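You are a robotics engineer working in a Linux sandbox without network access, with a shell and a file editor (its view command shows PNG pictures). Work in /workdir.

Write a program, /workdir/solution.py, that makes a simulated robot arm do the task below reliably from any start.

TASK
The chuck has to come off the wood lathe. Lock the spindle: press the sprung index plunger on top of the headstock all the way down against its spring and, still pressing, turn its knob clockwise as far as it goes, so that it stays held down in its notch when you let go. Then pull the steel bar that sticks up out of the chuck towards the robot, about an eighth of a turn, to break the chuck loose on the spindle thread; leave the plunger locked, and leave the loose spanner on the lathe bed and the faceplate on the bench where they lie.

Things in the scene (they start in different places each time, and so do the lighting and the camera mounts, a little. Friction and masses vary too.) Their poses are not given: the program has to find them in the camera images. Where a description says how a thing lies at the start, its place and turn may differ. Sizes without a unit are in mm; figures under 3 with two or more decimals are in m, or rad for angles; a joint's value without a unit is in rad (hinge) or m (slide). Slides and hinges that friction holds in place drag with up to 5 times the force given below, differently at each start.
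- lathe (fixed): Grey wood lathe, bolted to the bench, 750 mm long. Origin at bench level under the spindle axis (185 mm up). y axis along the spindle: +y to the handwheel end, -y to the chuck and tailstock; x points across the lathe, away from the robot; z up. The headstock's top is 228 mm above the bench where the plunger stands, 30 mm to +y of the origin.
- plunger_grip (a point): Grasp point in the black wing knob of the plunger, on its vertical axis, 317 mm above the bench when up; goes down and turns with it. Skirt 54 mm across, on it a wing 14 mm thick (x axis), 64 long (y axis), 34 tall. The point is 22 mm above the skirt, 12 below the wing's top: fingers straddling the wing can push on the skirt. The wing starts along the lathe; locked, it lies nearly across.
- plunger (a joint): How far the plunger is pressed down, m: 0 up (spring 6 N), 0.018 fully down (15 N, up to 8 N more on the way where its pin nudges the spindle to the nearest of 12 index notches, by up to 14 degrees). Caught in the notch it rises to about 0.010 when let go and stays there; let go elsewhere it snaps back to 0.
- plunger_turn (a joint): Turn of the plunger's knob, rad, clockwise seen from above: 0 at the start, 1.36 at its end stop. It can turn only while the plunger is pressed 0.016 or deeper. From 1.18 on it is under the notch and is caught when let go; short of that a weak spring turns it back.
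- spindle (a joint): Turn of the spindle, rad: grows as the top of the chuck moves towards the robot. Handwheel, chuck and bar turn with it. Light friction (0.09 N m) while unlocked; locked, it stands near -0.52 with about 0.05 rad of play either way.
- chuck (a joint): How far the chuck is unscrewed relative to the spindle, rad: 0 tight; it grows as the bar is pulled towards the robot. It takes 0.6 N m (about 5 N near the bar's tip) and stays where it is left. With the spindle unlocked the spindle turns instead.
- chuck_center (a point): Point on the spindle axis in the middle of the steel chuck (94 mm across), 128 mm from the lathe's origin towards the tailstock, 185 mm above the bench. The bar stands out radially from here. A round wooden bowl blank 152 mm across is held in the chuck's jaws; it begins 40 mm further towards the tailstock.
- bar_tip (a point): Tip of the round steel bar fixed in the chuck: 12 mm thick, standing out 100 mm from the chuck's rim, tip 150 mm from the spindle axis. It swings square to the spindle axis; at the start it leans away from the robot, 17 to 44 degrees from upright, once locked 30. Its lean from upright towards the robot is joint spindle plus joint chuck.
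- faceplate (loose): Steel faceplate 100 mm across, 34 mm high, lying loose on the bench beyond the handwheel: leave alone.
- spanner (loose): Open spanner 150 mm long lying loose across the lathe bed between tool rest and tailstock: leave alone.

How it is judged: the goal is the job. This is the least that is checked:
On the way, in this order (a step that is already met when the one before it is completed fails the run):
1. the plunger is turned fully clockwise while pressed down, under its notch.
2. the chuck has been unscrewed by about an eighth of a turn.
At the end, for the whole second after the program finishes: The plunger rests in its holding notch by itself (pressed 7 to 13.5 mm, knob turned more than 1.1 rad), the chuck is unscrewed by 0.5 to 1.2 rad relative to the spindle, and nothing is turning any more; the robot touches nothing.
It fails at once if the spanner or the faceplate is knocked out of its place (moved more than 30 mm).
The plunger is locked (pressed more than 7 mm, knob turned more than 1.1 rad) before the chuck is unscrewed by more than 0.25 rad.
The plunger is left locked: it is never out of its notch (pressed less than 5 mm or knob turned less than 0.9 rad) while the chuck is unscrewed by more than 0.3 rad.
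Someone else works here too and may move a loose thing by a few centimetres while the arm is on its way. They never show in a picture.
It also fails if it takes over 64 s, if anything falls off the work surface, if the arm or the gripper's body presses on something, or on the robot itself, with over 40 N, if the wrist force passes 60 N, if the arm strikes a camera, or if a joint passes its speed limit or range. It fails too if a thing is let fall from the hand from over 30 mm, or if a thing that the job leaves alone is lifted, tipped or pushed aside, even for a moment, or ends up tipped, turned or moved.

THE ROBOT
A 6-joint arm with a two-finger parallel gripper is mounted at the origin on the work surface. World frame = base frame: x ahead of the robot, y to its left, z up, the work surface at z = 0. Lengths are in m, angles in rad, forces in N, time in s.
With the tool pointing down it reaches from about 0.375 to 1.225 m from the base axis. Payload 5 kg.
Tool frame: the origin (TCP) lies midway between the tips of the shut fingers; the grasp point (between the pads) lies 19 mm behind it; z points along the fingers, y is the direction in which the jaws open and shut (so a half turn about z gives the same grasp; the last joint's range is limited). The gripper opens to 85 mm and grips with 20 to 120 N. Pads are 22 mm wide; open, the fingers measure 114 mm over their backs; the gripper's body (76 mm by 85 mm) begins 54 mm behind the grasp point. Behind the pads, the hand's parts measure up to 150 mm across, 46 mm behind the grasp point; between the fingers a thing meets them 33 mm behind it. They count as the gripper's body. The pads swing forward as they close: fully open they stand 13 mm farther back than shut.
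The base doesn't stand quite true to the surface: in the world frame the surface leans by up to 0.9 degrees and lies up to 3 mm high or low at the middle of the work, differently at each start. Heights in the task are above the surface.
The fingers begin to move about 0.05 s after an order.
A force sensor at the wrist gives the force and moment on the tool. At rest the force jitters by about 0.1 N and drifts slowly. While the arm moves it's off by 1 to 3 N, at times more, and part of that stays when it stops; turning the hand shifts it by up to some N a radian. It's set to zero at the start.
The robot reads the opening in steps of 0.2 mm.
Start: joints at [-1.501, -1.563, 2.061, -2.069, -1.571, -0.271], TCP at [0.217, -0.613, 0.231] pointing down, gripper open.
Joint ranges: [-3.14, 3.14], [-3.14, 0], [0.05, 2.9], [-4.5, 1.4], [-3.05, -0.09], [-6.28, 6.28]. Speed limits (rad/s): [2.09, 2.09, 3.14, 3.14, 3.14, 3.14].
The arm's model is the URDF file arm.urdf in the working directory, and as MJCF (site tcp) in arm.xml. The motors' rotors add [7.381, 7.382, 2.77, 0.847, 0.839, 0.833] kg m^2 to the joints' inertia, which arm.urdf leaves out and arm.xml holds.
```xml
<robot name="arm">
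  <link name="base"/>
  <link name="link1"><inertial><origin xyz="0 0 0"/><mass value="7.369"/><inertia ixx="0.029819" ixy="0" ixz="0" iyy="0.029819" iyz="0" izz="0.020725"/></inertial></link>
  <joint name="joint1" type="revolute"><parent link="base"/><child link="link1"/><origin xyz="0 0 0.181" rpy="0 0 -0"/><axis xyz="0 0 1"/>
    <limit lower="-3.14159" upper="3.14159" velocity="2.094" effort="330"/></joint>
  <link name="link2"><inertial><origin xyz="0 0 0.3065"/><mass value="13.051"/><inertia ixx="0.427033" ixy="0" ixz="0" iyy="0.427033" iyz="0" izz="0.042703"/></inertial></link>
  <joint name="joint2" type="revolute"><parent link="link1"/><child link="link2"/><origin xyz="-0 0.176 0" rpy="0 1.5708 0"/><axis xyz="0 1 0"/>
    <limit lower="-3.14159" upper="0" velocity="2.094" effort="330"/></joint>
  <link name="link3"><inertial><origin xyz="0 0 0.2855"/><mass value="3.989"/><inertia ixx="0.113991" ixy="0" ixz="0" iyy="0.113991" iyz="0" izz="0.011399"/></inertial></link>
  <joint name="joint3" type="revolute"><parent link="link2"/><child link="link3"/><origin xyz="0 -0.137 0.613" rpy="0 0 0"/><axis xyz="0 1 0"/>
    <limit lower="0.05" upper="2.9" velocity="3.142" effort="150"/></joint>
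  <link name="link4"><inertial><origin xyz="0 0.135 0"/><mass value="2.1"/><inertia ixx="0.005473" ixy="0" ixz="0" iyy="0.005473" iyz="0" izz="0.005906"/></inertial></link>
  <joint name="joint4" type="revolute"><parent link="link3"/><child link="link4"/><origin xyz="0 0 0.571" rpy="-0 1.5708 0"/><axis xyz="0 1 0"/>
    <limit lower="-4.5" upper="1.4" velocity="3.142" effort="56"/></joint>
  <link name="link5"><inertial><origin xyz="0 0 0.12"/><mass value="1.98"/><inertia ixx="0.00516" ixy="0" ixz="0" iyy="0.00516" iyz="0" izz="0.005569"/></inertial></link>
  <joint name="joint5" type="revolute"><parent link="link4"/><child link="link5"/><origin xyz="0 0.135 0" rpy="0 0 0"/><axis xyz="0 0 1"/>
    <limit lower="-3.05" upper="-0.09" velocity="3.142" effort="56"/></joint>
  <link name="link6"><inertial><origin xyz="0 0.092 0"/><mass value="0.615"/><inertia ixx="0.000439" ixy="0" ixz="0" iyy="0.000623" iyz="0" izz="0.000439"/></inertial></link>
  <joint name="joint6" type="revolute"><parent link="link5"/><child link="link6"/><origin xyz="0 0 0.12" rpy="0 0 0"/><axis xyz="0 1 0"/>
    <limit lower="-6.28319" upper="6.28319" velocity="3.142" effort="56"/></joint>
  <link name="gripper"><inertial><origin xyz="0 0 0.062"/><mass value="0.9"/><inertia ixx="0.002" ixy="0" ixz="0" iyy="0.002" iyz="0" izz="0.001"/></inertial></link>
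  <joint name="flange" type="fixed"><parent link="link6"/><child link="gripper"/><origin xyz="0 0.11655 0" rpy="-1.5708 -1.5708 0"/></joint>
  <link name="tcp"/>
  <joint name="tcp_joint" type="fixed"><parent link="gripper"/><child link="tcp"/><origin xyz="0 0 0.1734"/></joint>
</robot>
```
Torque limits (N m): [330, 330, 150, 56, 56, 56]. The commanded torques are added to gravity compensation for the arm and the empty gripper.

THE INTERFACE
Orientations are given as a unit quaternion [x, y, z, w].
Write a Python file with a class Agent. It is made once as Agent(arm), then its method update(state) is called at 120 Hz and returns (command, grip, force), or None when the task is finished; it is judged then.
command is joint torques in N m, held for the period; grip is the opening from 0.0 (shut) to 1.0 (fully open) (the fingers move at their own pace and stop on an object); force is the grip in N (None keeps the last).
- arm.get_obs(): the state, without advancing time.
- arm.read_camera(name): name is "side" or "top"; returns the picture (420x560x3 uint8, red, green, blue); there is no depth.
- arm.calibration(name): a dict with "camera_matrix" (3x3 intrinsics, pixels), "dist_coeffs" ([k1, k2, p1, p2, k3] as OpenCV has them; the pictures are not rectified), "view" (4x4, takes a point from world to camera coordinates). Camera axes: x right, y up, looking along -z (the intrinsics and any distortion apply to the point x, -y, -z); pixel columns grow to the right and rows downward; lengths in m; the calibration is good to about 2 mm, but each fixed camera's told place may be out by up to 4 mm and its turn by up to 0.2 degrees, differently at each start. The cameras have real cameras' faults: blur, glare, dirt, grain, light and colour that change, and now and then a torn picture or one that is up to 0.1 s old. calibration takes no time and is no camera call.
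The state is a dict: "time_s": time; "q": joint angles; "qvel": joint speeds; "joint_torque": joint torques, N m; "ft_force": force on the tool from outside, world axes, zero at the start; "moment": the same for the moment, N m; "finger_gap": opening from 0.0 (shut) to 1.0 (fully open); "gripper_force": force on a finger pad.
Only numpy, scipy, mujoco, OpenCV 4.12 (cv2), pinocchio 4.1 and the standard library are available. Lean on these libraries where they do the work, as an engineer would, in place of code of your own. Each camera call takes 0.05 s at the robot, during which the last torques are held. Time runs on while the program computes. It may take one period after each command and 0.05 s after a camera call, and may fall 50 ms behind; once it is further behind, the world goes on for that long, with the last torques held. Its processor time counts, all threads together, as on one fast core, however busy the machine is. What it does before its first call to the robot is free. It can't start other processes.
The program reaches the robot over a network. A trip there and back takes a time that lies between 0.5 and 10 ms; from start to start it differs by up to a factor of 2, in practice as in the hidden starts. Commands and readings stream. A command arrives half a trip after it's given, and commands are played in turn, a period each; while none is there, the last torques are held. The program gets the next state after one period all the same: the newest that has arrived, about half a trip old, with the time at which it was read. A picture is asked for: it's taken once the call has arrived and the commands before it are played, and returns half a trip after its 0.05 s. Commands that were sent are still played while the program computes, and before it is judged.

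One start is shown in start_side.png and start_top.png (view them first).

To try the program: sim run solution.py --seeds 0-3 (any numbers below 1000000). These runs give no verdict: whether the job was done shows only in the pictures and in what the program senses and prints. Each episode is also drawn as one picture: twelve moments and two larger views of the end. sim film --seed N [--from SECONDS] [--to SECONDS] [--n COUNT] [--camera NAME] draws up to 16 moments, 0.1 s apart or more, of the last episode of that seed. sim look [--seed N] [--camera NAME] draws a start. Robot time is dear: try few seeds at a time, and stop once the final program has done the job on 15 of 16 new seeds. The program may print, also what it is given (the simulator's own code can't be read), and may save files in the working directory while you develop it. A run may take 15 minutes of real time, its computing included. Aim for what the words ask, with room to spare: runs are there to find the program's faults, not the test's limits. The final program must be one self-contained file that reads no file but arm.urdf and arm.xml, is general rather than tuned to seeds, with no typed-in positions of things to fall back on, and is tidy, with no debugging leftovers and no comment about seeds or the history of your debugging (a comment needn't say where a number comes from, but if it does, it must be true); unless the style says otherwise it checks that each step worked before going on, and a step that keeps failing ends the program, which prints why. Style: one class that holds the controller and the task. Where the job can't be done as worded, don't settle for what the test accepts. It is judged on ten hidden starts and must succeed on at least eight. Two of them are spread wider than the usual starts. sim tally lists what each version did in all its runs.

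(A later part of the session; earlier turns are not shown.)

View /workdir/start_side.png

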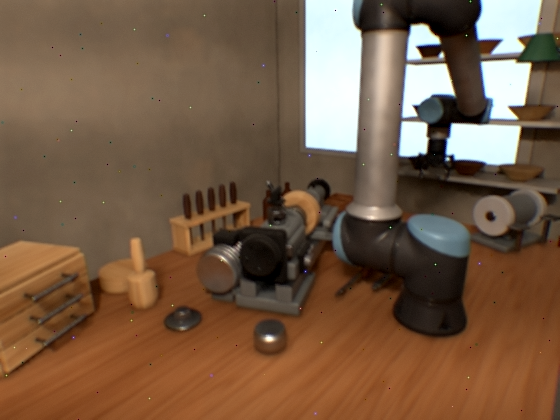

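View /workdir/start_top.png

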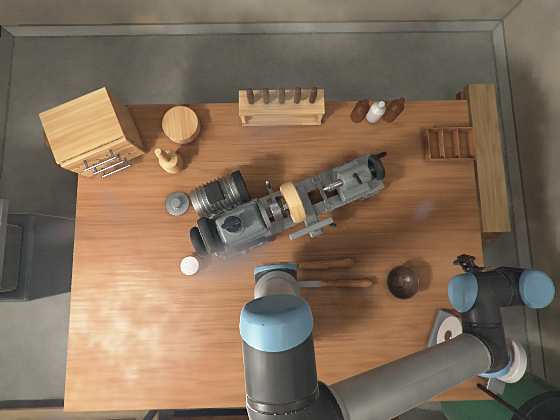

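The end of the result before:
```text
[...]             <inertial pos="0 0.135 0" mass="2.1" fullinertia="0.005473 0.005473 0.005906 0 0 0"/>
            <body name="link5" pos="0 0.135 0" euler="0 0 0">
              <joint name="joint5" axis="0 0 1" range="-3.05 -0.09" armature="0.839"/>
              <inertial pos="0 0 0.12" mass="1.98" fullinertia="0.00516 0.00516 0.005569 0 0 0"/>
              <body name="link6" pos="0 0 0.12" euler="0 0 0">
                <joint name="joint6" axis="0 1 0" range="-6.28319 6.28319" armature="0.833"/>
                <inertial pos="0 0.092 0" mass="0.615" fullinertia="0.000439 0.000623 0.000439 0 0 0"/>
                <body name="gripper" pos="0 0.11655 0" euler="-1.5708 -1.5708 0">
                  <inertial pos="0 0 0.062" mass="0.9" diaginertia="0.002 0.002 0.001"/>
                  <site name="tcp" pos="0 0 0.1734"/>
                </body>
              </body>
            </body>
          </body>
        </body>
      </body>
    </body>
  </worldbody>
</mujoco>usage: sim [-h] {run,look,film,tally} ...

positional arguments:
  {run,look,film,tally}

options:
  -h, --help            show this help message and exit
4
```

```bash
cd /workdir; sim run --help; sim look --help; sim film --help; sim tally --help; for s in 0 1 2 3 4 5; do sim look --seed $s; done; ls pics; python -c "import matplotlib; print(1)"; python --version
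```

```text
usage: sim run [-h] [--seeds SEEDS] [--film] program

positional arguments:
  program

options:
  -h, --help     show this help message and exit
  --seeds SEEDS
  --film
usage: sim look [-h] [--seed SEED] [--camera CAMERA]

options:
  -h, --help       show this help message and exit
  --seed SEED
  --camera CAMERA
usage: sim film [-h] [--seed SEED] [--from START] [--to STOP] [--n N]
                [--camera CAMERA]

options:
  -h, --help       show this help message and exit
  --seed SEED
  --from START
  --to STOP
  --n N
  --camera CAMERA
usage: sim tally [-h] [program]

positional arguments:
  program

options:
  -h, --help  show this help message and exit
picture: /workdir/pics/look_1.png
picture: /workdir/pics/look_2.png
picture: /workdir/pics/look_3.png
picture: /workdir/pics/look_4.png
picture: /workdir/pics/look_5.png
picture: /workdir/pics/look_6.png
look_1.png
look_2.png
look_3.png
look_4.png
look_5.png
look_6.png
Python 3.13.15
Traceback (most recent call last):
  File "<string>", line 1, in <module>
    import matplotlib; print(1)
    ^^^^^^^^^^^^^^^^^
ModuleNotFoundError: No module named 'matplotlib'
```

View /workdir/pics/look_1.png

View /workdir/pics/look_2.png

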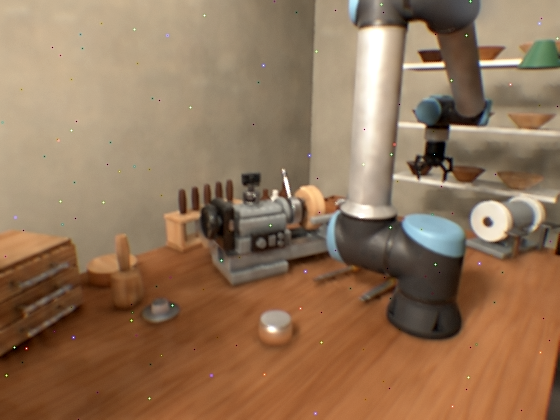

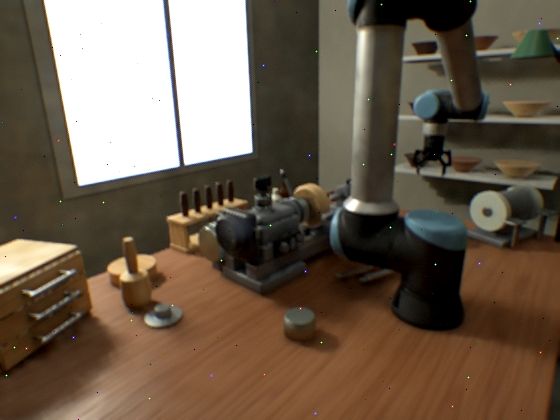

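```bash
cd /workdir; mkdir -p data dev; cat > dev/capture.py <<'E'
import numpy as np, pickle, glob
class Agent:
    def __init__(s, arm): s.arm=arm
    def update(s, st):
        d={'state':st}
        for c in ('top','side'):
            d[c]=[s.arm.read_camera(c) for _ in range(5)]
            d[c+'_cal']=s.arm.calibration(c)
        d['after']=s.arm.get_obs()
        import hashlib
        n=len(glob.glob('/workdir/data/cap*.pkl'))
        h=hashlib.md5(np.array(d['top_cal']['view']).tobytes()).hexdigest()[:6]
        pickle.dump(d,open(f'/workdir/data/cap_{h}.pkl','wb'))
        print(h,st,d['after'],d['top_cal'],d['side_cal'])
        return None
E
time sim run dev/capture.py --seeds 0-1; ls data pics
```

```text
seed 0: ran (1.81 s)
  peaks (forces smoothed over 0.04 s; joint_speed as a share of its limit): {'wrist_N': 0.39, 'joint_speed': 0.0}
  printed:
    698e24 {'time_s': 0.0, 'q': array([-1.50101748, -1.56293294,  2.06208093, -2.06851051, -1.57080003,
           -0.27105222]), 'qvel': array([ 1.28643343e-03, -7.44398110e-04, -2.59995296e-03, -1.07428990e-03,
           -2.14035949e-03, -8.63776457e-05]), 'joint_torque': array([-2.71392734e-01, -4.15529574e+01, -4.16182502e+01, -4.13934393e+00,
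           -2.04686208e-03,  4.33351726e-03]), 'ft_force': array([0., 0., 0.]), 'moment': array([-4.27878660e-05, -6.02038944e-04,  3.64179618e-04]), 'gripper_force': 0.0, 'finger_gap': 1.0011709601873537} {'time_s': 0.5083, 'q': array([-1.50098176, -1.56289996,  2.06199915, -2.06853238, -1.57079082,
           -0.27098252]), 'qvel': array([-0.00046942, -0.00275643, -0.00339133, -0.0008983 ,  0.0017532 ,
            0.00079199]), 'joint_torque': array([-2.93812664e-01, -4.15920750e+01, -4.16142694e+01, -4.13749819e+00,
            3.98226210e-03,  4.15049093e-03]), 'ft_force': array([-0.06260942, -0.04430804, -0.09108884]), 'moment': array([-0.00697195,  0.00727825, -0.00414402]), 'gripper_force': 0.0, 'finger_gap': 1.0011709601873537} {'camera_matrix': array([[320.55625,   0.     , 281.67   ],
           [  0.     , 320.6525 , 203.83875],
           [  0.     ,   0.     ,   1.     ]]), 'dist_coeffs': array([-0.0326 ,  0.03686, -0.00016, -0.00024, -0.01284]), 'view': array([[-0.00590037, -0.9999628 , -0.00629155, -0.0081158 ],
           [ 0.98927649, -0.00675527,  0.14589858, -0.51163241],
           [-0.14593565, -0.00536323,  0.98927955, -1.27000275],
           [ 0.        ,  0.        ,  0.        ,  1.        ]])} {'camera_matrix': array([[378.09916667,   0.        , 283.57166667],
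           [  0.        , 377.62083333, 209.75083333],
           [  0.        ,   0.        ,   1.        ]]), 'dist_coeffs': array([-0.0562 ,  0.06441,  0.0006 ,  0.00081, -0.02084]), 'view': array([[-0.77173983, -0.63584309,  0.01100907,  0.36839028],
           [ 0.19512292, -0.22027842,  0.95572196, -0.2881224 ],
           [-0.60526415,  0.73971682,  0.29406519, -1.00104621],
           [ 0.        ,  0.        ,  0.        ,  1.        ]])}
seed 1: ran (1.81 s)
  peaks (forces smoothed over 0.04 s; joint_speed as a share of its limit): {'wrist_N': 0.39, 'joint_speed': 0.0}
  printed:
    c3e778 {'time_s': 0.0, 'q': array([-1.50100062, -1.56290505,  2.06204333, -2.06853592, -1.57079488,
           -0.27098808]), 'qvel': array([-0.00048335,  0.000503  , -0.00221704, -0.00012035,  0.00278547,
            0.0021479 ]), 'joint_torque': array([ 5.49392583e-01, -4.21845409e+01, -4.14263363e+01, -4.12041849e+00,
            3.58742762e-02,  1.02267241e-02]), 'ft_force': array([0., 0., 0.]), 'moment': array([0.00697797, 0.00465171, 0.00262938]), 'gripper_force': 0.0, 'finger_gap': 1.0011709601873537} {'time_s': 0.5083, 'q': array([-1.50096991, -1.56289321,  2.06203105, -2.06854807, -1.57075661,
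           -0.2710357 ]), 'qvel': array([ 0.00118002,  0.00079994,  0.00023249,  0.00034628,  0.00113702,
           -0.00271635]), 'joint_torque': array([ 5.30673111e-01, -4.22028986e+01, -4.14204503e+01, -4.10747003e+00,
            2.62416761e-02, -2.74065663e-03]), 'ft_force': array([0.01550586, 0.19283709, 0.11501621]), 'moment': array([0.00010646, 0.00308218, 0.00667928]), 'gripper_force': 0.0, 'finger_gap': 1.0011709601873537} {'camera_matrix': array([[320.55625,   0.     , 281.67   ],
           [  0.     , 320.6525 , 203.83875],
           [  0.     ,   0.     ,   1.     ]]), 'dist_coeffs': array([-0.0326 ,  0.03686, -0.00016, -0.00024, -0.01284]), 'view': array([[-0.02005059, -0.99979793, -0.00144151,  0.01206855],
           [ 0.98959224, -0.02005137,  0.14249611, -0.51154811],
           [-0.14249622,  0.00143063,  0.98979431, -1.2932578 ],
           [ 0.        ,  0.        ,  0.        ,  1.        ]])} {'camera_matrix': array([[378.09916667,   0.        , 283.57166667],
           [  0.        , 377.62083333, 209.75083333],
           [  0.        ,   0.        ,   1.        ]]), 'dist_coeffs': array([-0.0562 ,  0.06441,  0.0006 ,  0.00081, -0.02084]), 'view': array([[-0.78087536, -0.62457238, -0.01195868,  0.38620337],
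           [ 0.18080612, -0.2442952 ,  0.95269565, -0.27613892],
           [-0.59794884,  0.74177436,  0.30369061, -1.02080568],
           [ 0.        ,  0.        ,  0.        ,  1.        ]])}
2 run
data:
cap_698e24.pkl
cap_c3e778.pkl

pics:
look_1.png
look_2.png
look_3.png
look_4.png
look_5.png
look_6.png

real	0m23.978s
user	0m0.110s
sys	0m0.034s
```

```bash
cd /workdir; mv data/cap_698e24.pkl data/s0.pkl; mv data/cap_c3e778.pkl data/s1.pkl; sed -i 's/print(h,st.*/print(h)/' dev/capture.py; sim run dev/capture.py --seeds 2-15 > dev/cap.log; python - <<'E'
import re,os
t=open('dev/cap.log').read()
for s,h in re.findall(r'seed (\d+):.*?printed:\s+(\w+)',t,re.S): os.rename(f'data/cap_{h}.pkl',f'data/s{s}.pkl')
import pickle,numpy as np,cv2
for c,box in (('top',(140,110,420,320)),('side',(150,130,390,330))):
  T=[]
  for s in range(16):
    d=pickle.load(open(f'data/s{s}.pkl','rb'))
    im=np.median(d[c],0).astype(np.uint8)[box[1]:box[3],box[0]:box[2],::-1]
    T.append(cv2.resize(im,None,fx=1.7,fy=1.7,interpolation=cv2.INTER_CUBIC))
    if c=='top': print(s,[np.linalg.inv(d[k+'_cal']['view'])[:3,3].round(3) for k in('top','side')])
  cv2.imwrite(f'pics/all_{c}.png',np.vstack([np.hstack(T[i*4:i*4+4]) for i in range(4)]))
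E
```

View /workdir/pics/all_top.png

View /workdir/pics/all_side.png

```text
0 [array([ 0.321, -0.018,  1.331]), array([-0.265,  0.911,  0.566])]
1 [array([0.322, 0.004, 1.353]), array([-0.259,  0.931,  0.578])]
2 [array([0.311, 0.006, 1.353]), array([-0.272,  0.927,  0.598])]
3 [array([ 0.308, -0.002,  1.351]), array([-0.294,  0.936,  0.545])]
4 [array([ 0.318, -0.007,  1.36 ]), array([-0.245,  0.906,  0.591])]
5 [array([ 0.315, -0.002,  1.342]), array([-0.282,  0.92 ,  0.585])]
6 [array([ 0.357, -0.015,  1.347]), array([-0.258,  0.913,  0.58 ])]
7 [array([ 0.293, -0.022,  1.334]), array([-0.288,  0.904,  0.581])]
8 [array([0.343, 0.014, 1.346]), array([-0.247,  0.919,  0.595])]
9 [array([0.327, 0.009, 1.356]), array([-0.246,  0.935,  0.58 ])]
10 [array([ 0.355, -0.013,  1.364]), array([-0.242,  0.93 ,  0.607])]
11 [array([0.304, 0.002, 1.357]), array([-0.263,  0.917,  0.584])]
12 [array([0.312, 0.019, 1.344]), array([-0.288,  0.938,  0.573])]
13 [array([ 0.35 , -0.006,  1.357]), array([-0.274,  0.92 ,  0.594])]
14 [array([0.326, 0.009, 1.346]), array([-0.278,  0.916,  0.563])]
15 [array([ 0.307, -0.008,  1.352]), array([-0.272,  0.92 ,  0.591])]
```

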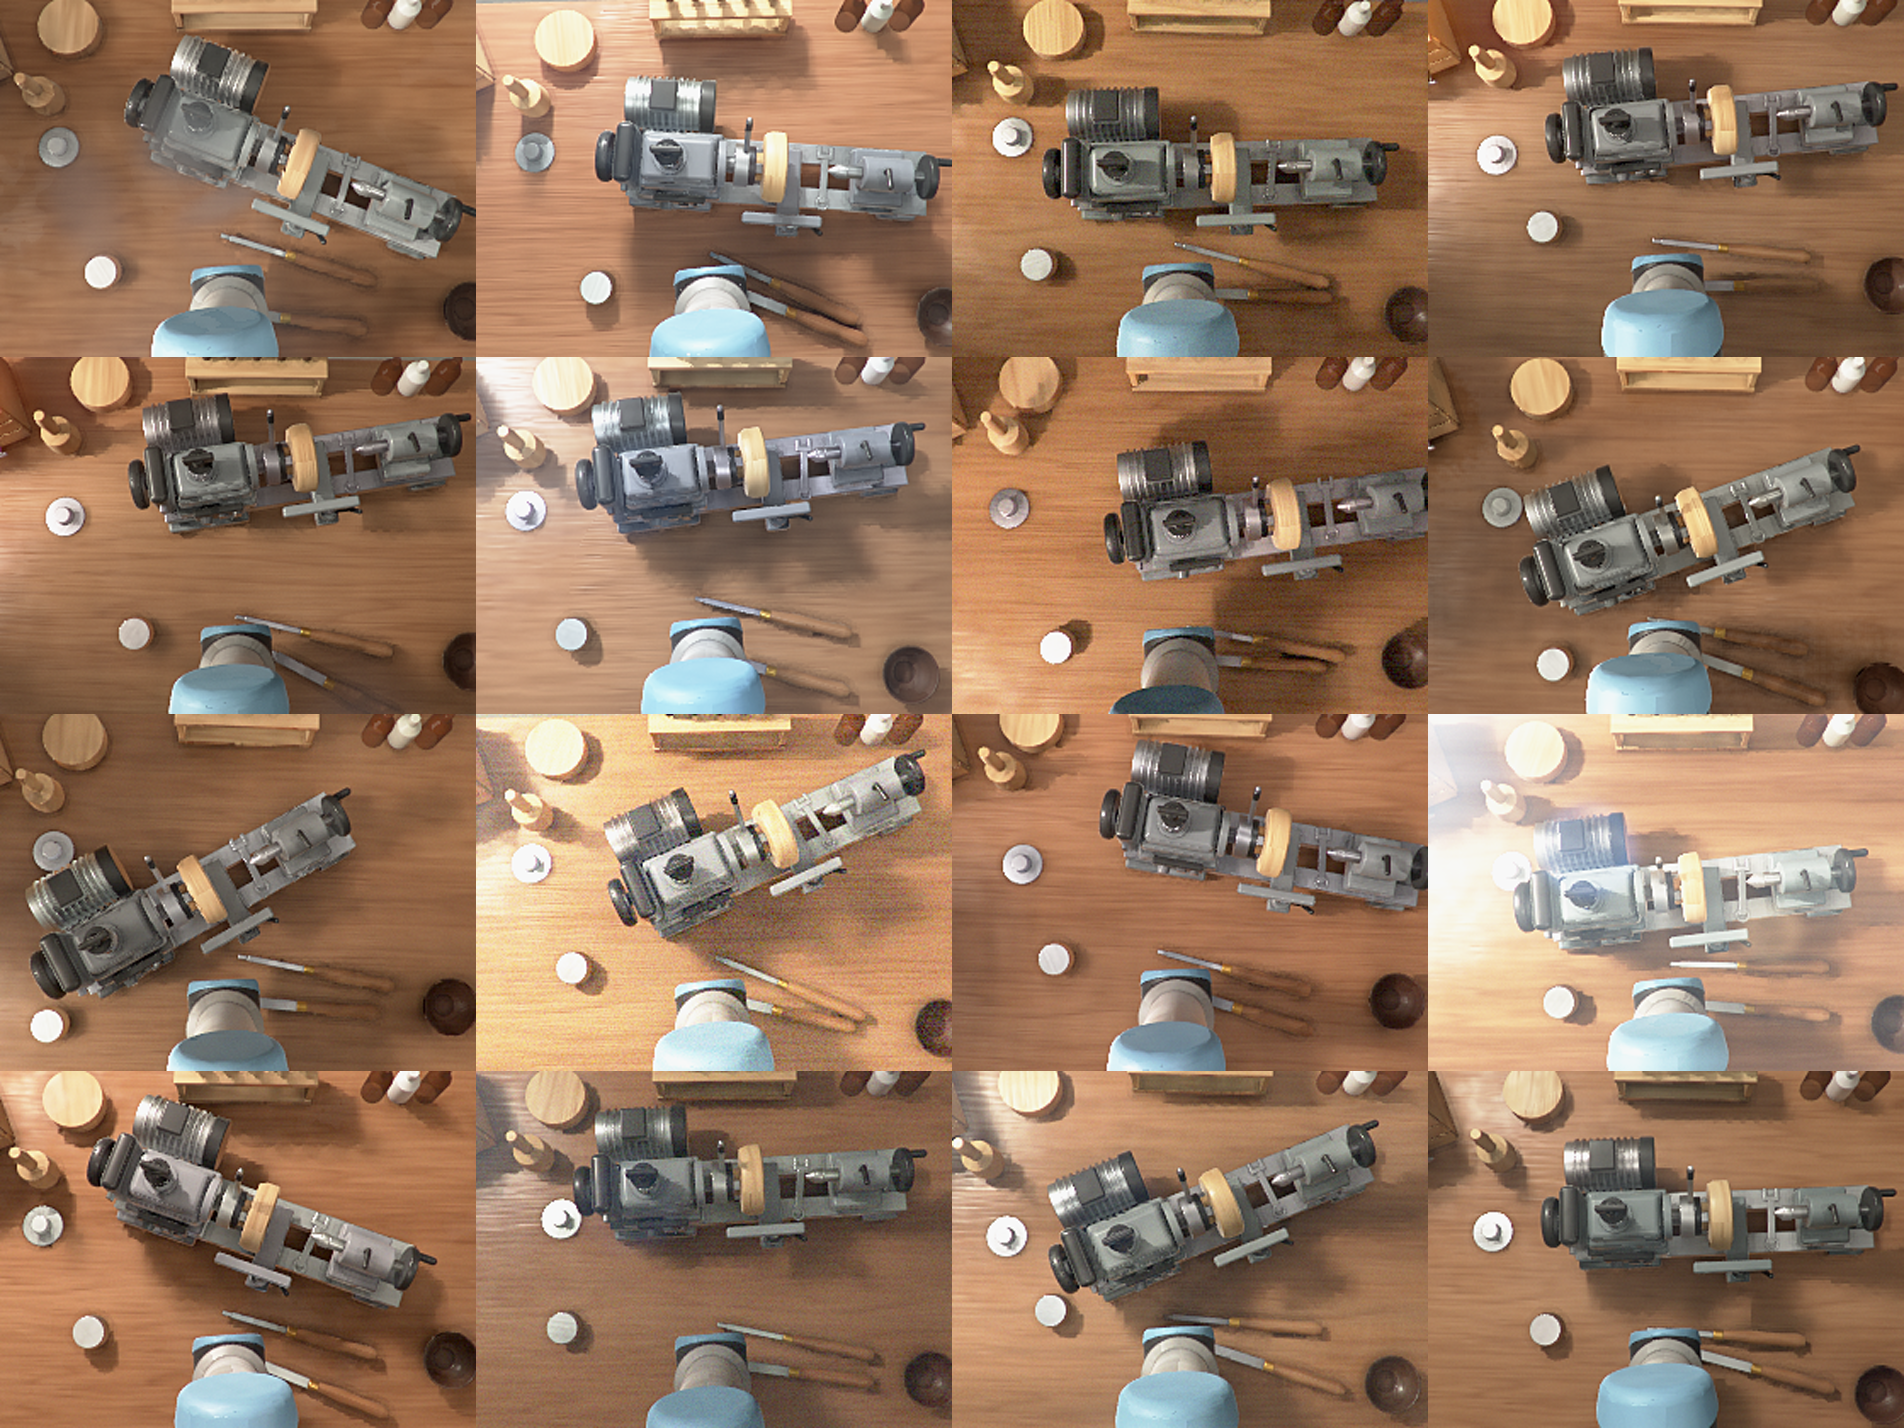

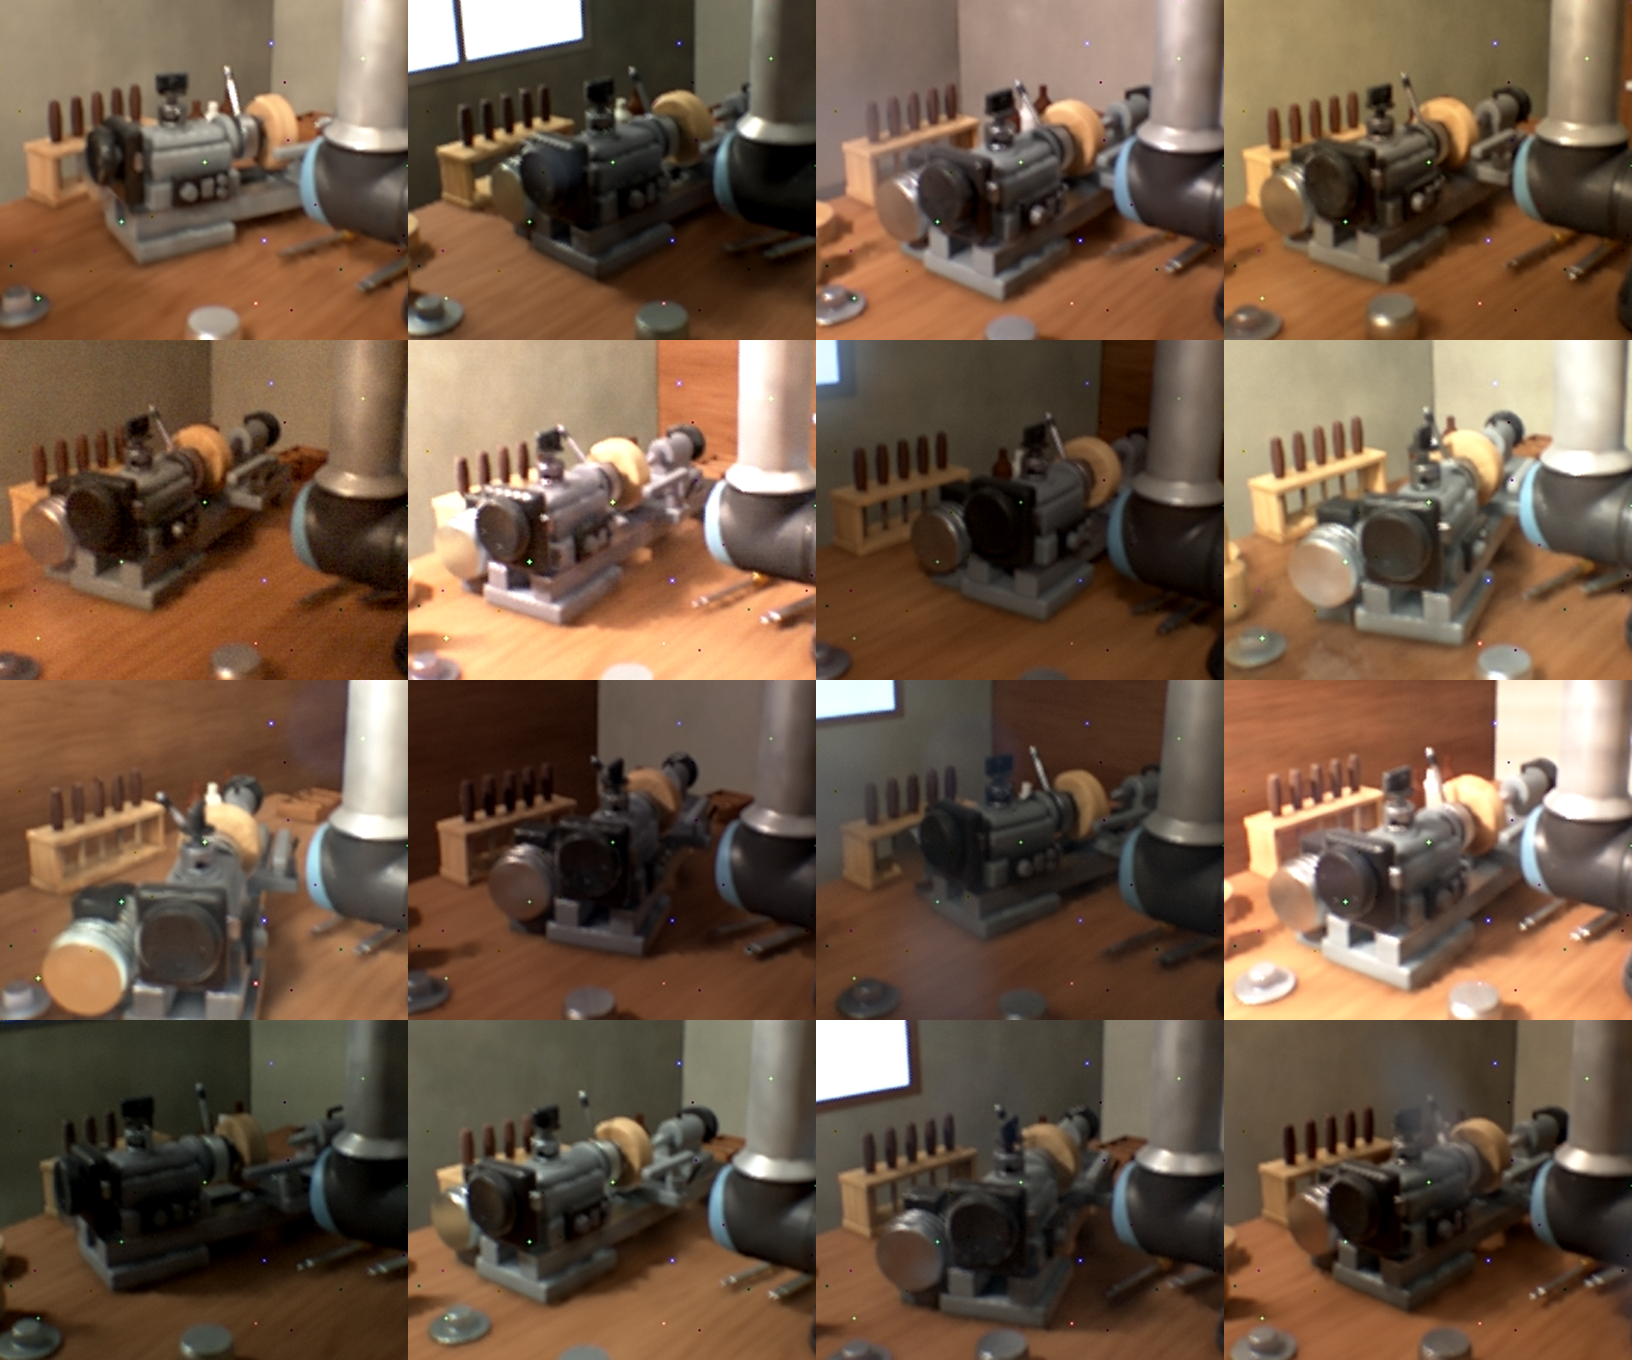

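```bash
cd /workdir; cat > dev/util.py <<'E'
import pickle,numpy as np,cv2
def load(s,c='top'):
    d=pickle.load(open(f'/workdir/data/s{s}.pkl','rb'))
    return np.median(d[c],0).astype(np.uint8), d[c+'_cal']
def proj(cal,P):
    P=np.asarray(P,float); V=cal['view']; c=(P.reshape(-1,3)@V[:3,:3].T+V[:3,3])*[1,-1,-1]
    return cv2.projectPoints(c,np.zeros(3),np.zeros(3),cal['camera_matrix'],cal['dist_coeffs'])[0].reshape(P.shape[:-1]+(2,))
def back(cal,uv,z):
    n=cv2.undistortPoints(np.array([[uv]],float),cal['camera_matrix'],cal['dist_coeffs'])[0,0]
    T=np.linalg.inv(cal['view']); d=T[:3,:3]@[n[0],-n[1],-1]; return T[:3,3]+d*(z-T[2,3])/d[2]
def rect(im,cal,pose,z,xr,yr,res):
    # rows: -x, cols: -y
    X,Y=np.meshgrid(np.arange(xr[1],xr[0],-res),np.arange(yr[1],yr[0],-res),indexing='ij')
    c,s=np.cos(pose[2]),np.sin(pose[2])
    uv=proj(cal,np.stack([pose[0]+c*X-s*Y,pose[1]+s*X+c*Y,X*0+z],-1)).astype(np.float32)
    return cv2.remap(im,uv[...,0],uv[...,1],cv2.INTER_CUBIC)
E
cd dev; python - <<'E'
from util import *
T=[]
for s,kn,tail in ((2,(1114-952,160),(1378-952,163)),(4,(200,463-357),(452,435-357)),(10,(1175-952,816-714),(1420-952,872-714))):
    im,cal=load(s)
    k=back(cal,np.array(kn)/1.7+[140,110],0.31); t=back(cal,np.array(tail)/1.7+[140,110],0.185)
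    d=(k-t)[:2]; yaw=np.arctan2(-d[0],d[1]); o=k[:2]-0.03*d/np.linalg.norm(d)
    print(o,yaw)
    r=rect(im,cal,(*o,yaw),0.185,(-.22,.26),(-.72,.24),0.0008)[...,::-1].copy()
    for y in np.arange(-.7,.24,.1):
      for x in np.arange(-.2,.26,.1): cv2.circle(r,(int((.24-y)/.0008),int((.26-x)/.0008)),2,(0,255,0),-1)
    T.append(r)
cv2.imwrite('../pics/z.png',np.vstack(T))
E
```

View /workdir/pics/z.png

```text
[0.46961089 0.11313839] 0.039575944135692216
[0.58697139 0.05972648] 0.183162702894493
[ 0.5648958  -0.00706831] -0.15666121166558336
```

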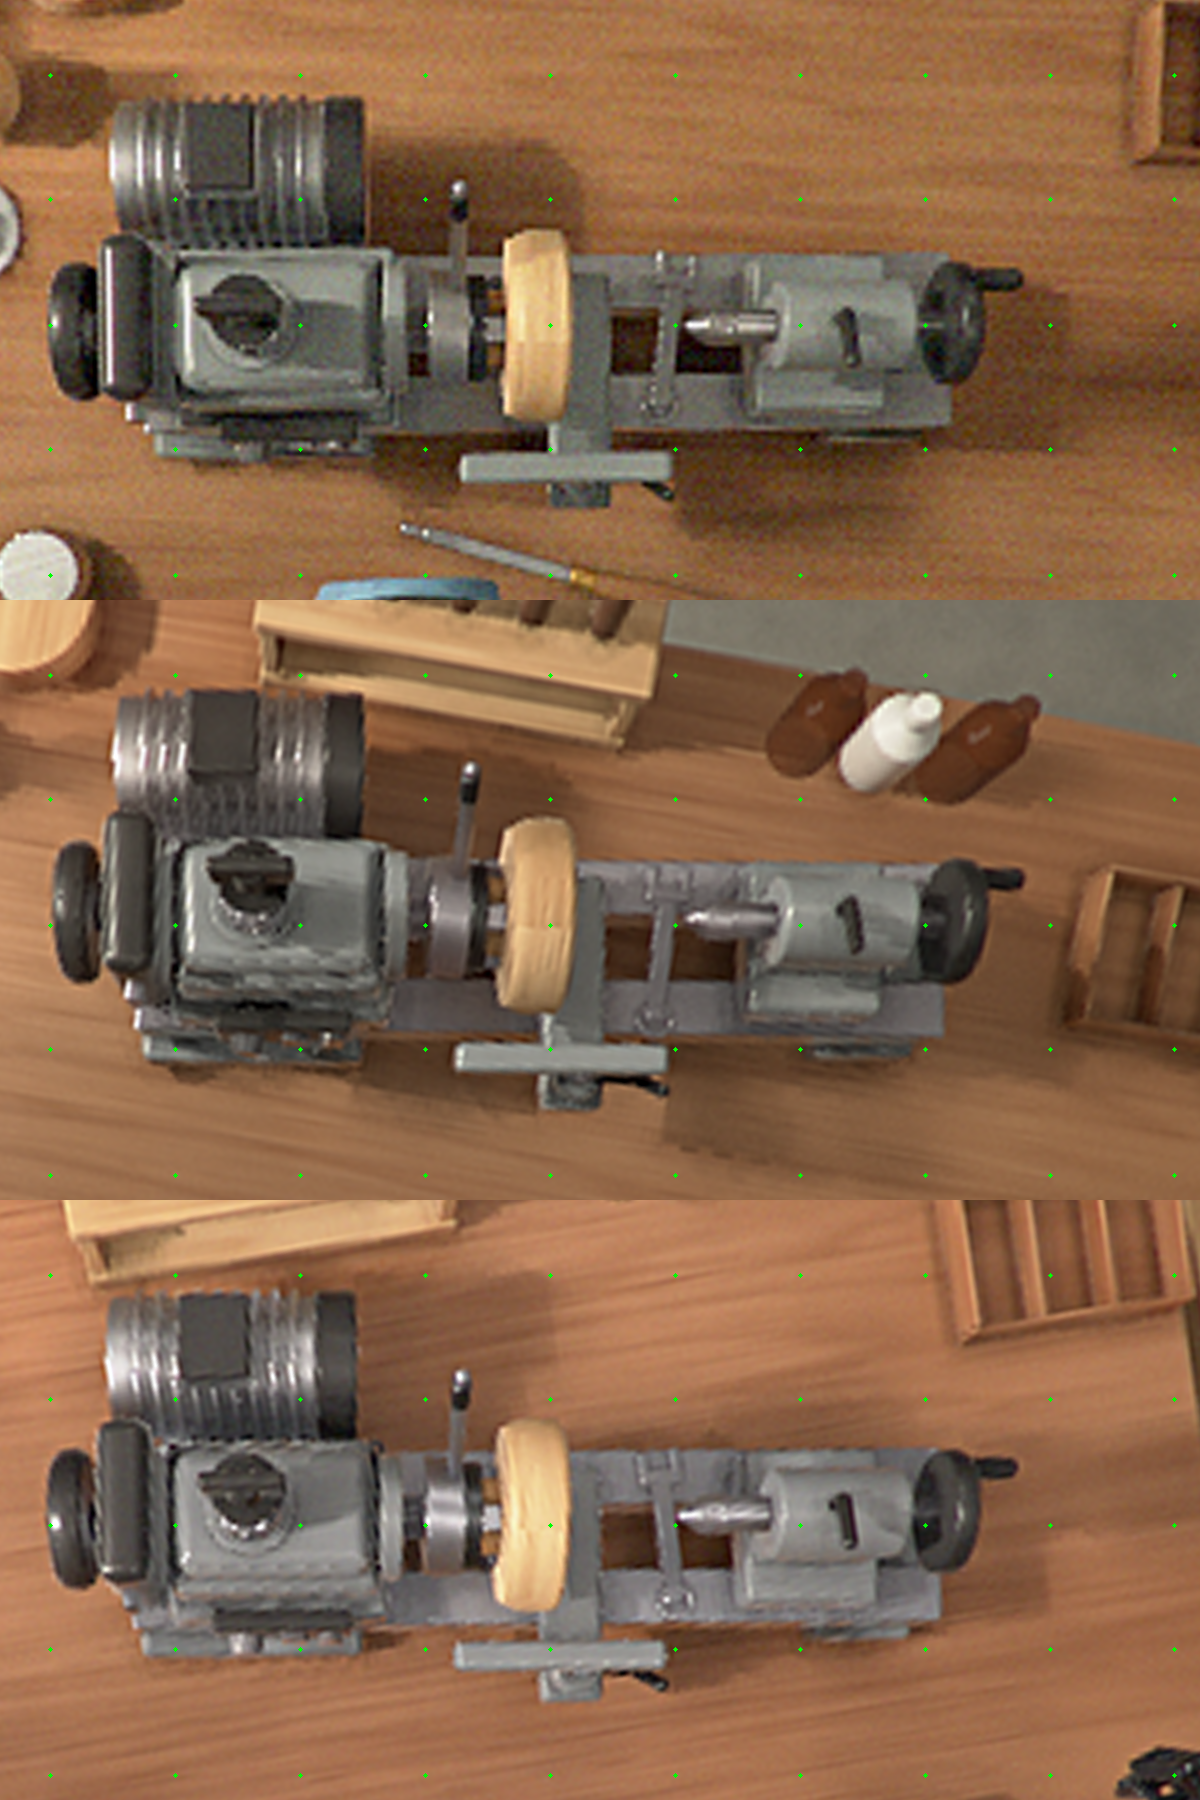

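```bash
cd /workdir/dev; cat > vis.py <<'E'
from util import *
from scipy.optimize import minimize
import itertools,time
AX=0.185; RES=0.002
GREY,DARK,WOOD=(0.,0.),(0.,-1.),(1.2,0.6)
SH=[ # kind, dims, look
 ['box',[-.085,.085,-.07,.135,0,.03],GREY],
 ['box',[-.075,-.03,-.57,.15,.03,.08],GREY],
 ['box',[.03,.075,-.57,.15,.03,.08],GREY],
 ['y',[.15,.085,.062,-.03,.16],GREY],
 ['y',[.15,.085,.064,-.06,-.03],DARK],
 ['box',[.125,.195,.04,.095,.14,.165],DARK],
 ['box',[-.15,.05,-.26,-.21,.08,.1],GREY],
 ['box',[-.06,.06,-.49,-.38,.08,.14],GREY],
 ['box',[-.07,.07,-.07,.11,.08,.18],GREY],
 ['box',[-.085,-.07,-.04,.07,.1,.15],DARK],
 ['box',[-.05,.05,-.06,.09,.18,.228],GREY],
 ['box',[-.123,-.105,-.295,-.128,.165,.18],GREY],
 ['y',[0,AX,.035,-.49,-.385],GREY],
 ['y',[0,AX,.048,-.535,-.51],DARK],
 ['y',[0,AX,.047,-.145,-.105],GREY],
 ['y',[0,AX,.076,-.213,-.168],WOOD],
 ['y',[0,AX,.052,.165,.195],DARK],
 ['box',[-.058,.06,.118,.15,.1,.235],DARK],
 ['z',[0,.03,.027,.287,.295],DARK],
 ['box',[-.007,.007,-.002,.062,.295,.329],DARK]]
A=np.linspace(0,2*np.pi,20,endpoint=False)
def corners(k,d):
    if k=='box': return np.array(list(itertools.product(d[0:2],d[2:4],d[4:6])),float)
    u,v=d[0]+d[2]*np.cos(A),d[1]+d[2]*np.sin(A)
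    return np.vstack([np.c_[u,u*0+e,v] if k=='y' else np.c_[u,v,u*0+e] for e in d[3:5]])
def build(SH): return [(corners(k,d),l) for k,d,l in SH]
def hp(a,res): return cv2.GaussianBlur(a,(0,0),0.003/res)-cv2.blur(a,(int(.07/res)|1,)*2)
def feat(im,cal,o,shape,res):
    X,Y=np.meshgrid(o[0]+res*np.arange(shape[0]),o[1]+res*np.arange(shape[1]),indexing='ij')
    uv=proj(cal,np.stack([X,Y,X*0+AX],-1)).astype(np.float32)
    f=im.astype(np.float32)+8
    F=np.dstack([(f[...,0]-f[...,2])/f.sum(2),np.log(f.mean(2))])
    return hp(cv2.remap(F,uv[...,0],uv[...,1],cv2.INTER_LINEAR,borderMode=cv2.BORDER_REPLICATE),res)
def draw(M,pose,eye,o,shape,res):
    c,s=np.cos(pose[2]),np.sin(pose[2]); R=np.array([[c,-s],[s,c]])
    T=np.empty((*shape,3),np.uint8); T[:]=(100,150,0)
    for P,l in M:
        xy=eye[:2]+(P[:,:2]@R.T+pose[:2]-eye[:2])*((eye[2]-AX)/(eye[2]-P[:,2:]))
        h=cv2.convexHull(np.round((xy-o)[:,::-1]/res*64).astype(np.int32))
        cv2.fillConvexPoly(T,h,(100*l[0],150+100*l[1],255),cv2.LINE_AA,6)
    return T
def ncc(T,F,m):
    a=T[m];b=F[m]; a=a-a.mean(0); b=b-b.mean(0)
    return (a*b).sum(0)/np.sqrt((a*a).sum(0)*(b*b).sum(0))
def coarse(M,im,cal):
    eye=np.linalg.inv(cal['view'])[:3,3]; res=.006
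    o=np.array([-.2,-1.]); F=feat(im,cal,o,(270,330),res); best=[]
    for yaw in np.radians(np.arange(-72,73,4)):
        p=np.array([.55,.05,yaw]); to=p[:2]-.7; T=draw(M,p,eye,to,(234,234),res)
        x,y,w,h=cv2.boundingRect(cv2.dilate(T[...,2],np.ones((9,9),np.uint8)))
        T=hp(T[...,:2].astype(np.float32),res)[y:y+h,x:x+w]
        S=sum(cv2.matchTemplate(F[...,k].copy(),T[...,k].copy(),cv2.TM_CCOEFF_NORMED) for k in (0,1))/2
        _,v,_,l=cv2.minMaxLoc(S)
        best.append((v,np.r_[o+res*np.array(l[::-1])+p[:2]-(to+res*np.array([y,x])),yaw]))
    best.sort(key=lambda b:-b[0]); return best
class Fit:
  def __init__(s,M,im,cal,p):
    s.eye=np.linalg.inv(cal['view'])[:3,3]; s.res=.003
    T=draw(M,p,s.eye,p[:2]-.75,(500,500),s.res); m=cv2.dilate(T[...,2],np.ones((15,15),np.uint8))
    x,y,w,h=cv2.boundingRect(m); s.o=p[:2]-.75+s.res*np.array([y,x]); s.shape=(h,w); s.m=m[y:y+h,x:x+w]>0
    s.F=feat(im,cal,s.o,s.shape,s.res); s.p=p
  def score(s,M,p): return ncc(hp(draw(M,p,s.eye,s.o,s.shape,s.res)[...,:2].astype(np.float32),s.res),s.F,s.m)
  def opt(s,M,step=1):
    r=minimize(lambda p:-s.score(M,p).mean(),s.p,method='Nelder-Mead',options=dict(initial_simplex=s.p+step*np.vstack([np.zeros(3),np.diag([.008,.008,.03])]),xatol=3e-4,fatol=1e-3,maxfev=120)); s.p=r.x; return r
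if __name__=='__main__':
  M=build(SH); P=[]
  for s in range(16):
    im,cal=load(s); t=time.time(); b=coarse(M,im,cal); t1=time.time(); f=Fit(M,im,cal,b[0][1]); r=f.opt(M)
    alt=next(x[0] for x in b if abs(x[1][2]-b[0][1][2])>.25)
    print(s,round(b[0][0],2),round(alt,2),b[0][1].round(3),r.x.round(4),f.score(M,r.x).round(2),r.nfev,round(t1-t,2),round(time.time()-t1,2)); P.append(r.x)
  np.save('P.npy',P)
E
python vis.py
```

```text
0 0.34 0.13 [ 0.548  0.048 -0.349] [ 0.5516  0.0443 -0.3715] [0.66 0.28] 60 0.77 0.62
1 0.4 0.12 [ 0.488  0.066 -0.07 ] [ 0.488   0.0685 -0.0822] [0.66 0.38] 51 0.68 0.52
2 0.33 0.09 [0.47  0.114 0.07 ] [0.4671 0.1148 0.0505] [0.66 0.34] 58 0.91 0.6
3 0.36 0.12 [0.53 0.09 0.14] [0.5335 0.0903 0.1338] [0.63 0.32] 45 0.81 0.41
4 0.32 0.1 [0.584 0.06  0.209] [0.5936 0.0616 0.1786] [0.6  0.33] 54 0.91 0.69
5 0.34 0.12 [0.572 0.096 0.14 ] [0.5757 0.0985 0.1189] [0.6 0.3] 56 0.84 0.58
6 0.38 0.09 [ 0.482 -0.018  0.14 ] [ 0.4753 -0.0187  0.1544] [0.64 0.41] 53 0.85 0.58
7 0.29 0.2 [0.416 0.132 0.349] [0.4044 0.1306 0.3787] [0.66 0.34] 50 0.77 0.55
8 0.28 0.13 [0.362 0.222 0.559] [0.3562 0.2341 0.5324] [0.62 0.36] 68 0.95 0.84
9 0.3 0.09 [0.506 0.042 0.419] [0.5097 0.0418 0.4013] [0.56 0.36] 55 1.17 0.67
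10 0.39 0.1 [ 0.566 -0.    -0.14 ] [ 0.5707 -0.0029 -0.1421] [0.65 0.36] 52 1.06 0.59
11 0.25 0.11 [0.434 0.15  0.14 ] [0.4361 0.1533 0.1061] [0.51 0.29] 60 0.81 0.6
12 0.36 0.16 [ 0.584  0.132 -0.349] [ 0.5809  0.1337 -0.3325] [0.66 0.27] 61 0.7 0.67
13 0.32 0.13 [0.584 0.114 0.07 ] [0.5861 0.1157 0.0598] [0.59 0.3 ] 53 0.78 0.62
14 0.36 0.13 [0.458 0.102 0.419] [0.4499 0.1068 0.424 ] [0.66 0.35] 55 0.73 0.57
15 0.37 0.13 [0.5   0.096 0.07 ] [0.4999 0.0942 0.0613] [0.66 0.32] 58 0.83 0.54
```

```bash
cd /workdir/dev; cat > tune.py <<'E'
from vis import *
import copy
cv2.setNumThreads(1)
P=np.load('P.npy'); M=build(SH); fits=[Fit(M,*load(s),P[s]) for s in range(16)]
# free dims
free=[]
for i,(k,d,l) in enumerate(SH):
    if i>=18: continue
    for j in range(len(d)):
        if k=='y' and d[1]==AX and j<2: continue
        if i==15 and j in(2,4): continue
        if i==14 and j==2: continue
        if i==10 and j==5: continue
        if k=='box' and j==4: continue
        free.append((i,j))
def tot(S):
    M=build(S); return np.mean([f.score(M,f.p).mean() for f in fits])
sym={0,7,8,10}
cur=tot(SH)
for step in (.006,.006,.004,.004,.002,.002):
    for i,j in free:
        if i in sym and j==0: continue
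        for sg in (1,-1):
            S=copy.deepcopy(SH); S[i][1][j]=round(S[i][1][j]+sg*step,4)
            if i in sym and j==1: S[i][1][0]=-S[i][1][1]
            if i in(1,2) :
                o=3-i
                if j<2: S[o][1][1-j]=-S[i][1][j]
                else: S[o][1][j]=S[i][1][j]
            v=tot(S)
            if v>cur+2e-4: cur=v; SH[:]=S; break
    M=build(SH)
    for f in fits: f.opt(M,.4)
    cur=tot(SH); print(step,cur,flush=True)
for x in SH: print(x)
pickle.dump(SH,open('SH.pkl','wb')); np.save('P2.npy',[f.p for f in fits]); print((np.array([f.p for f in fits])-P).round(4))
T=[]
for s in range(16):
    im,cal=load(s); p=fits[s].p
    r=rect(im,cal,p,.31,(-.08,.13),(-.25,.11),.0008)[...,::-1].copy()
    eye=fits[s].eye; c,sn=np.cos(p[2]),np.sin(p[2]); e=np.array([[c,sn],[-sn,c]])@(eye[:2]-p[:2])
    for k in (15,18,19):
        Q=M[k][0]; xy=e+(Q[:,:2]-e)*(eye[2]-.31)/(eye[2]-Q[:,2:])
        cv2.polylines(r,[cv2.convexHull(np.c_[(.11-xy[:,1])/.0008,(.13-xy[:,0])/.0008].round().astype(np.int32))],True,(0,255,0),1)
    Q=np.array([[.15*np.sin(a),-.128,AX+.15*np.cos(a)] for a in np.radians([17,30,44])]); xy=e+(Q[:,:2]-e)*(eye[2]-.31)/(eye[2]-Q[:,2:])
    for q in xy: cv2.circle(r,(int((.11-q[1])/.0008),int((.13-q[0])/.0008)),2,(0,0,255),-1)
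    T.append(r)
cv2.imwrite('../pics/z.png',np.vstack([np.hstack(T[i*4:i*4+4]) for i in range(4)]))
E
time python tune.py
```

View /workdir/pics/z.png

```text
0.006 0.5775174
0.006 0.59840345
0.004 0.60126185
0.004 0.60173154
0.002 0.60497165
0.002 0.605005
['box', [-0.091, 0.091, -0.054, 0.141, 0, 0.03], (0.0, 0.0)]
['box', [-0.069, -0.034, -0.552, 0.144, 0.03, 0.098], (0.0, 0.0)]
['box', [0.034, 0.069, -0.552, 0.144, 0.03, 0.098], (0.0, 0.0)]
['y', [0.144, 0.083, 0.062, -0.03, 0.154], (0.0, 0.0)]
['y', [0.144, 0.091, 0.064, -0.048, -0.02], (0.0, -1.0)]
['box', [0.125, 0.187, 0.034, 0.091, 0.14, 0.159], (0.0, -1.0)]
['box', [-0.142, 0.05, -0.26, -0.21, 0.08, 0.094], (0.0, 0.0)]
['box', [-0.054, 0.054, -0.49, -0.38, 0.08, 0.14], (0.0, 0.0)]
['box', [-0.064, 0.064, -0.086, 0.11, 0.08, 0.174], (0.0, 0.0)]
['box', [-0.073, -0.064, -0.04, 0.07, 0.1, 0.156], (0.0, -1.0)]
['box', [-0.044, 0.044, -0.06, 0.09, 0.18, 0.228], (0.0, 0.0)]
['box', [-0.123, -0.103, -0.295, -0.128, 0.165, 0.186], (0.0, 0.0)]
['y', [0, 0.185, 0.041, -0.496, -0.385], (0.0, 0.0)]
['y', [0, 0.185, 0.044, -0.531, -0.512], (0.0, -1.0)]
['y', [0, 0.185, 0.047, -0.145, -0.101], (0.0, 0.0)]
['y', [0, 0.185, 0.076, -0.207, -0.168], (1.2, 0.6)]
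['y', [0, 0.185, 0.052, 0.165, 0.183], (0.0, -1.0)]
['box', [-0.052, 0.06, 0.112, 0.144, 0.1, 0.235], (0.0, -1.0)]
['z', [0, 0.03, 0.027, 0.287, 0.295], (0.0, -1.0)]
['box', [-0.007, 0.007, -0.002, 0.062, 0.295, 0.329], (0.0, -1.0)]
[[ 0.0003 -0.0001 -0.0001]
 [ 0.0001  0.0009 -0.002 ]
 [-0.0008 -0.0006 -0.0008]
 [ 0.0009 -0.0007 -0.0049]
 [ 0.0018 -0.     -0.0067]
 [ 0.0004 -0.0003 -0.0005]
 [-0.0011 -0.0009  0.0011]
 [ 0.0007 -0.0009 -0.0032]
 [-0.0013 -0.0021  0.0058]
 [ 0.     -0.001  -0.0034]
 [-0.0001 -0.0006 -0.0033]
 [-0.0009 -0.003   0.0045]
 [-0.0009 -0.0002  0.0014]
 [ 0.0005 -0.0008 -0.0027]
 [ 0.0008 -0.0006 -0.0042]
 [ 0.0009  0.0003 -0.005 ]]

real	2m51.072s
user	2m43.862s
sys	0m2.222s
```

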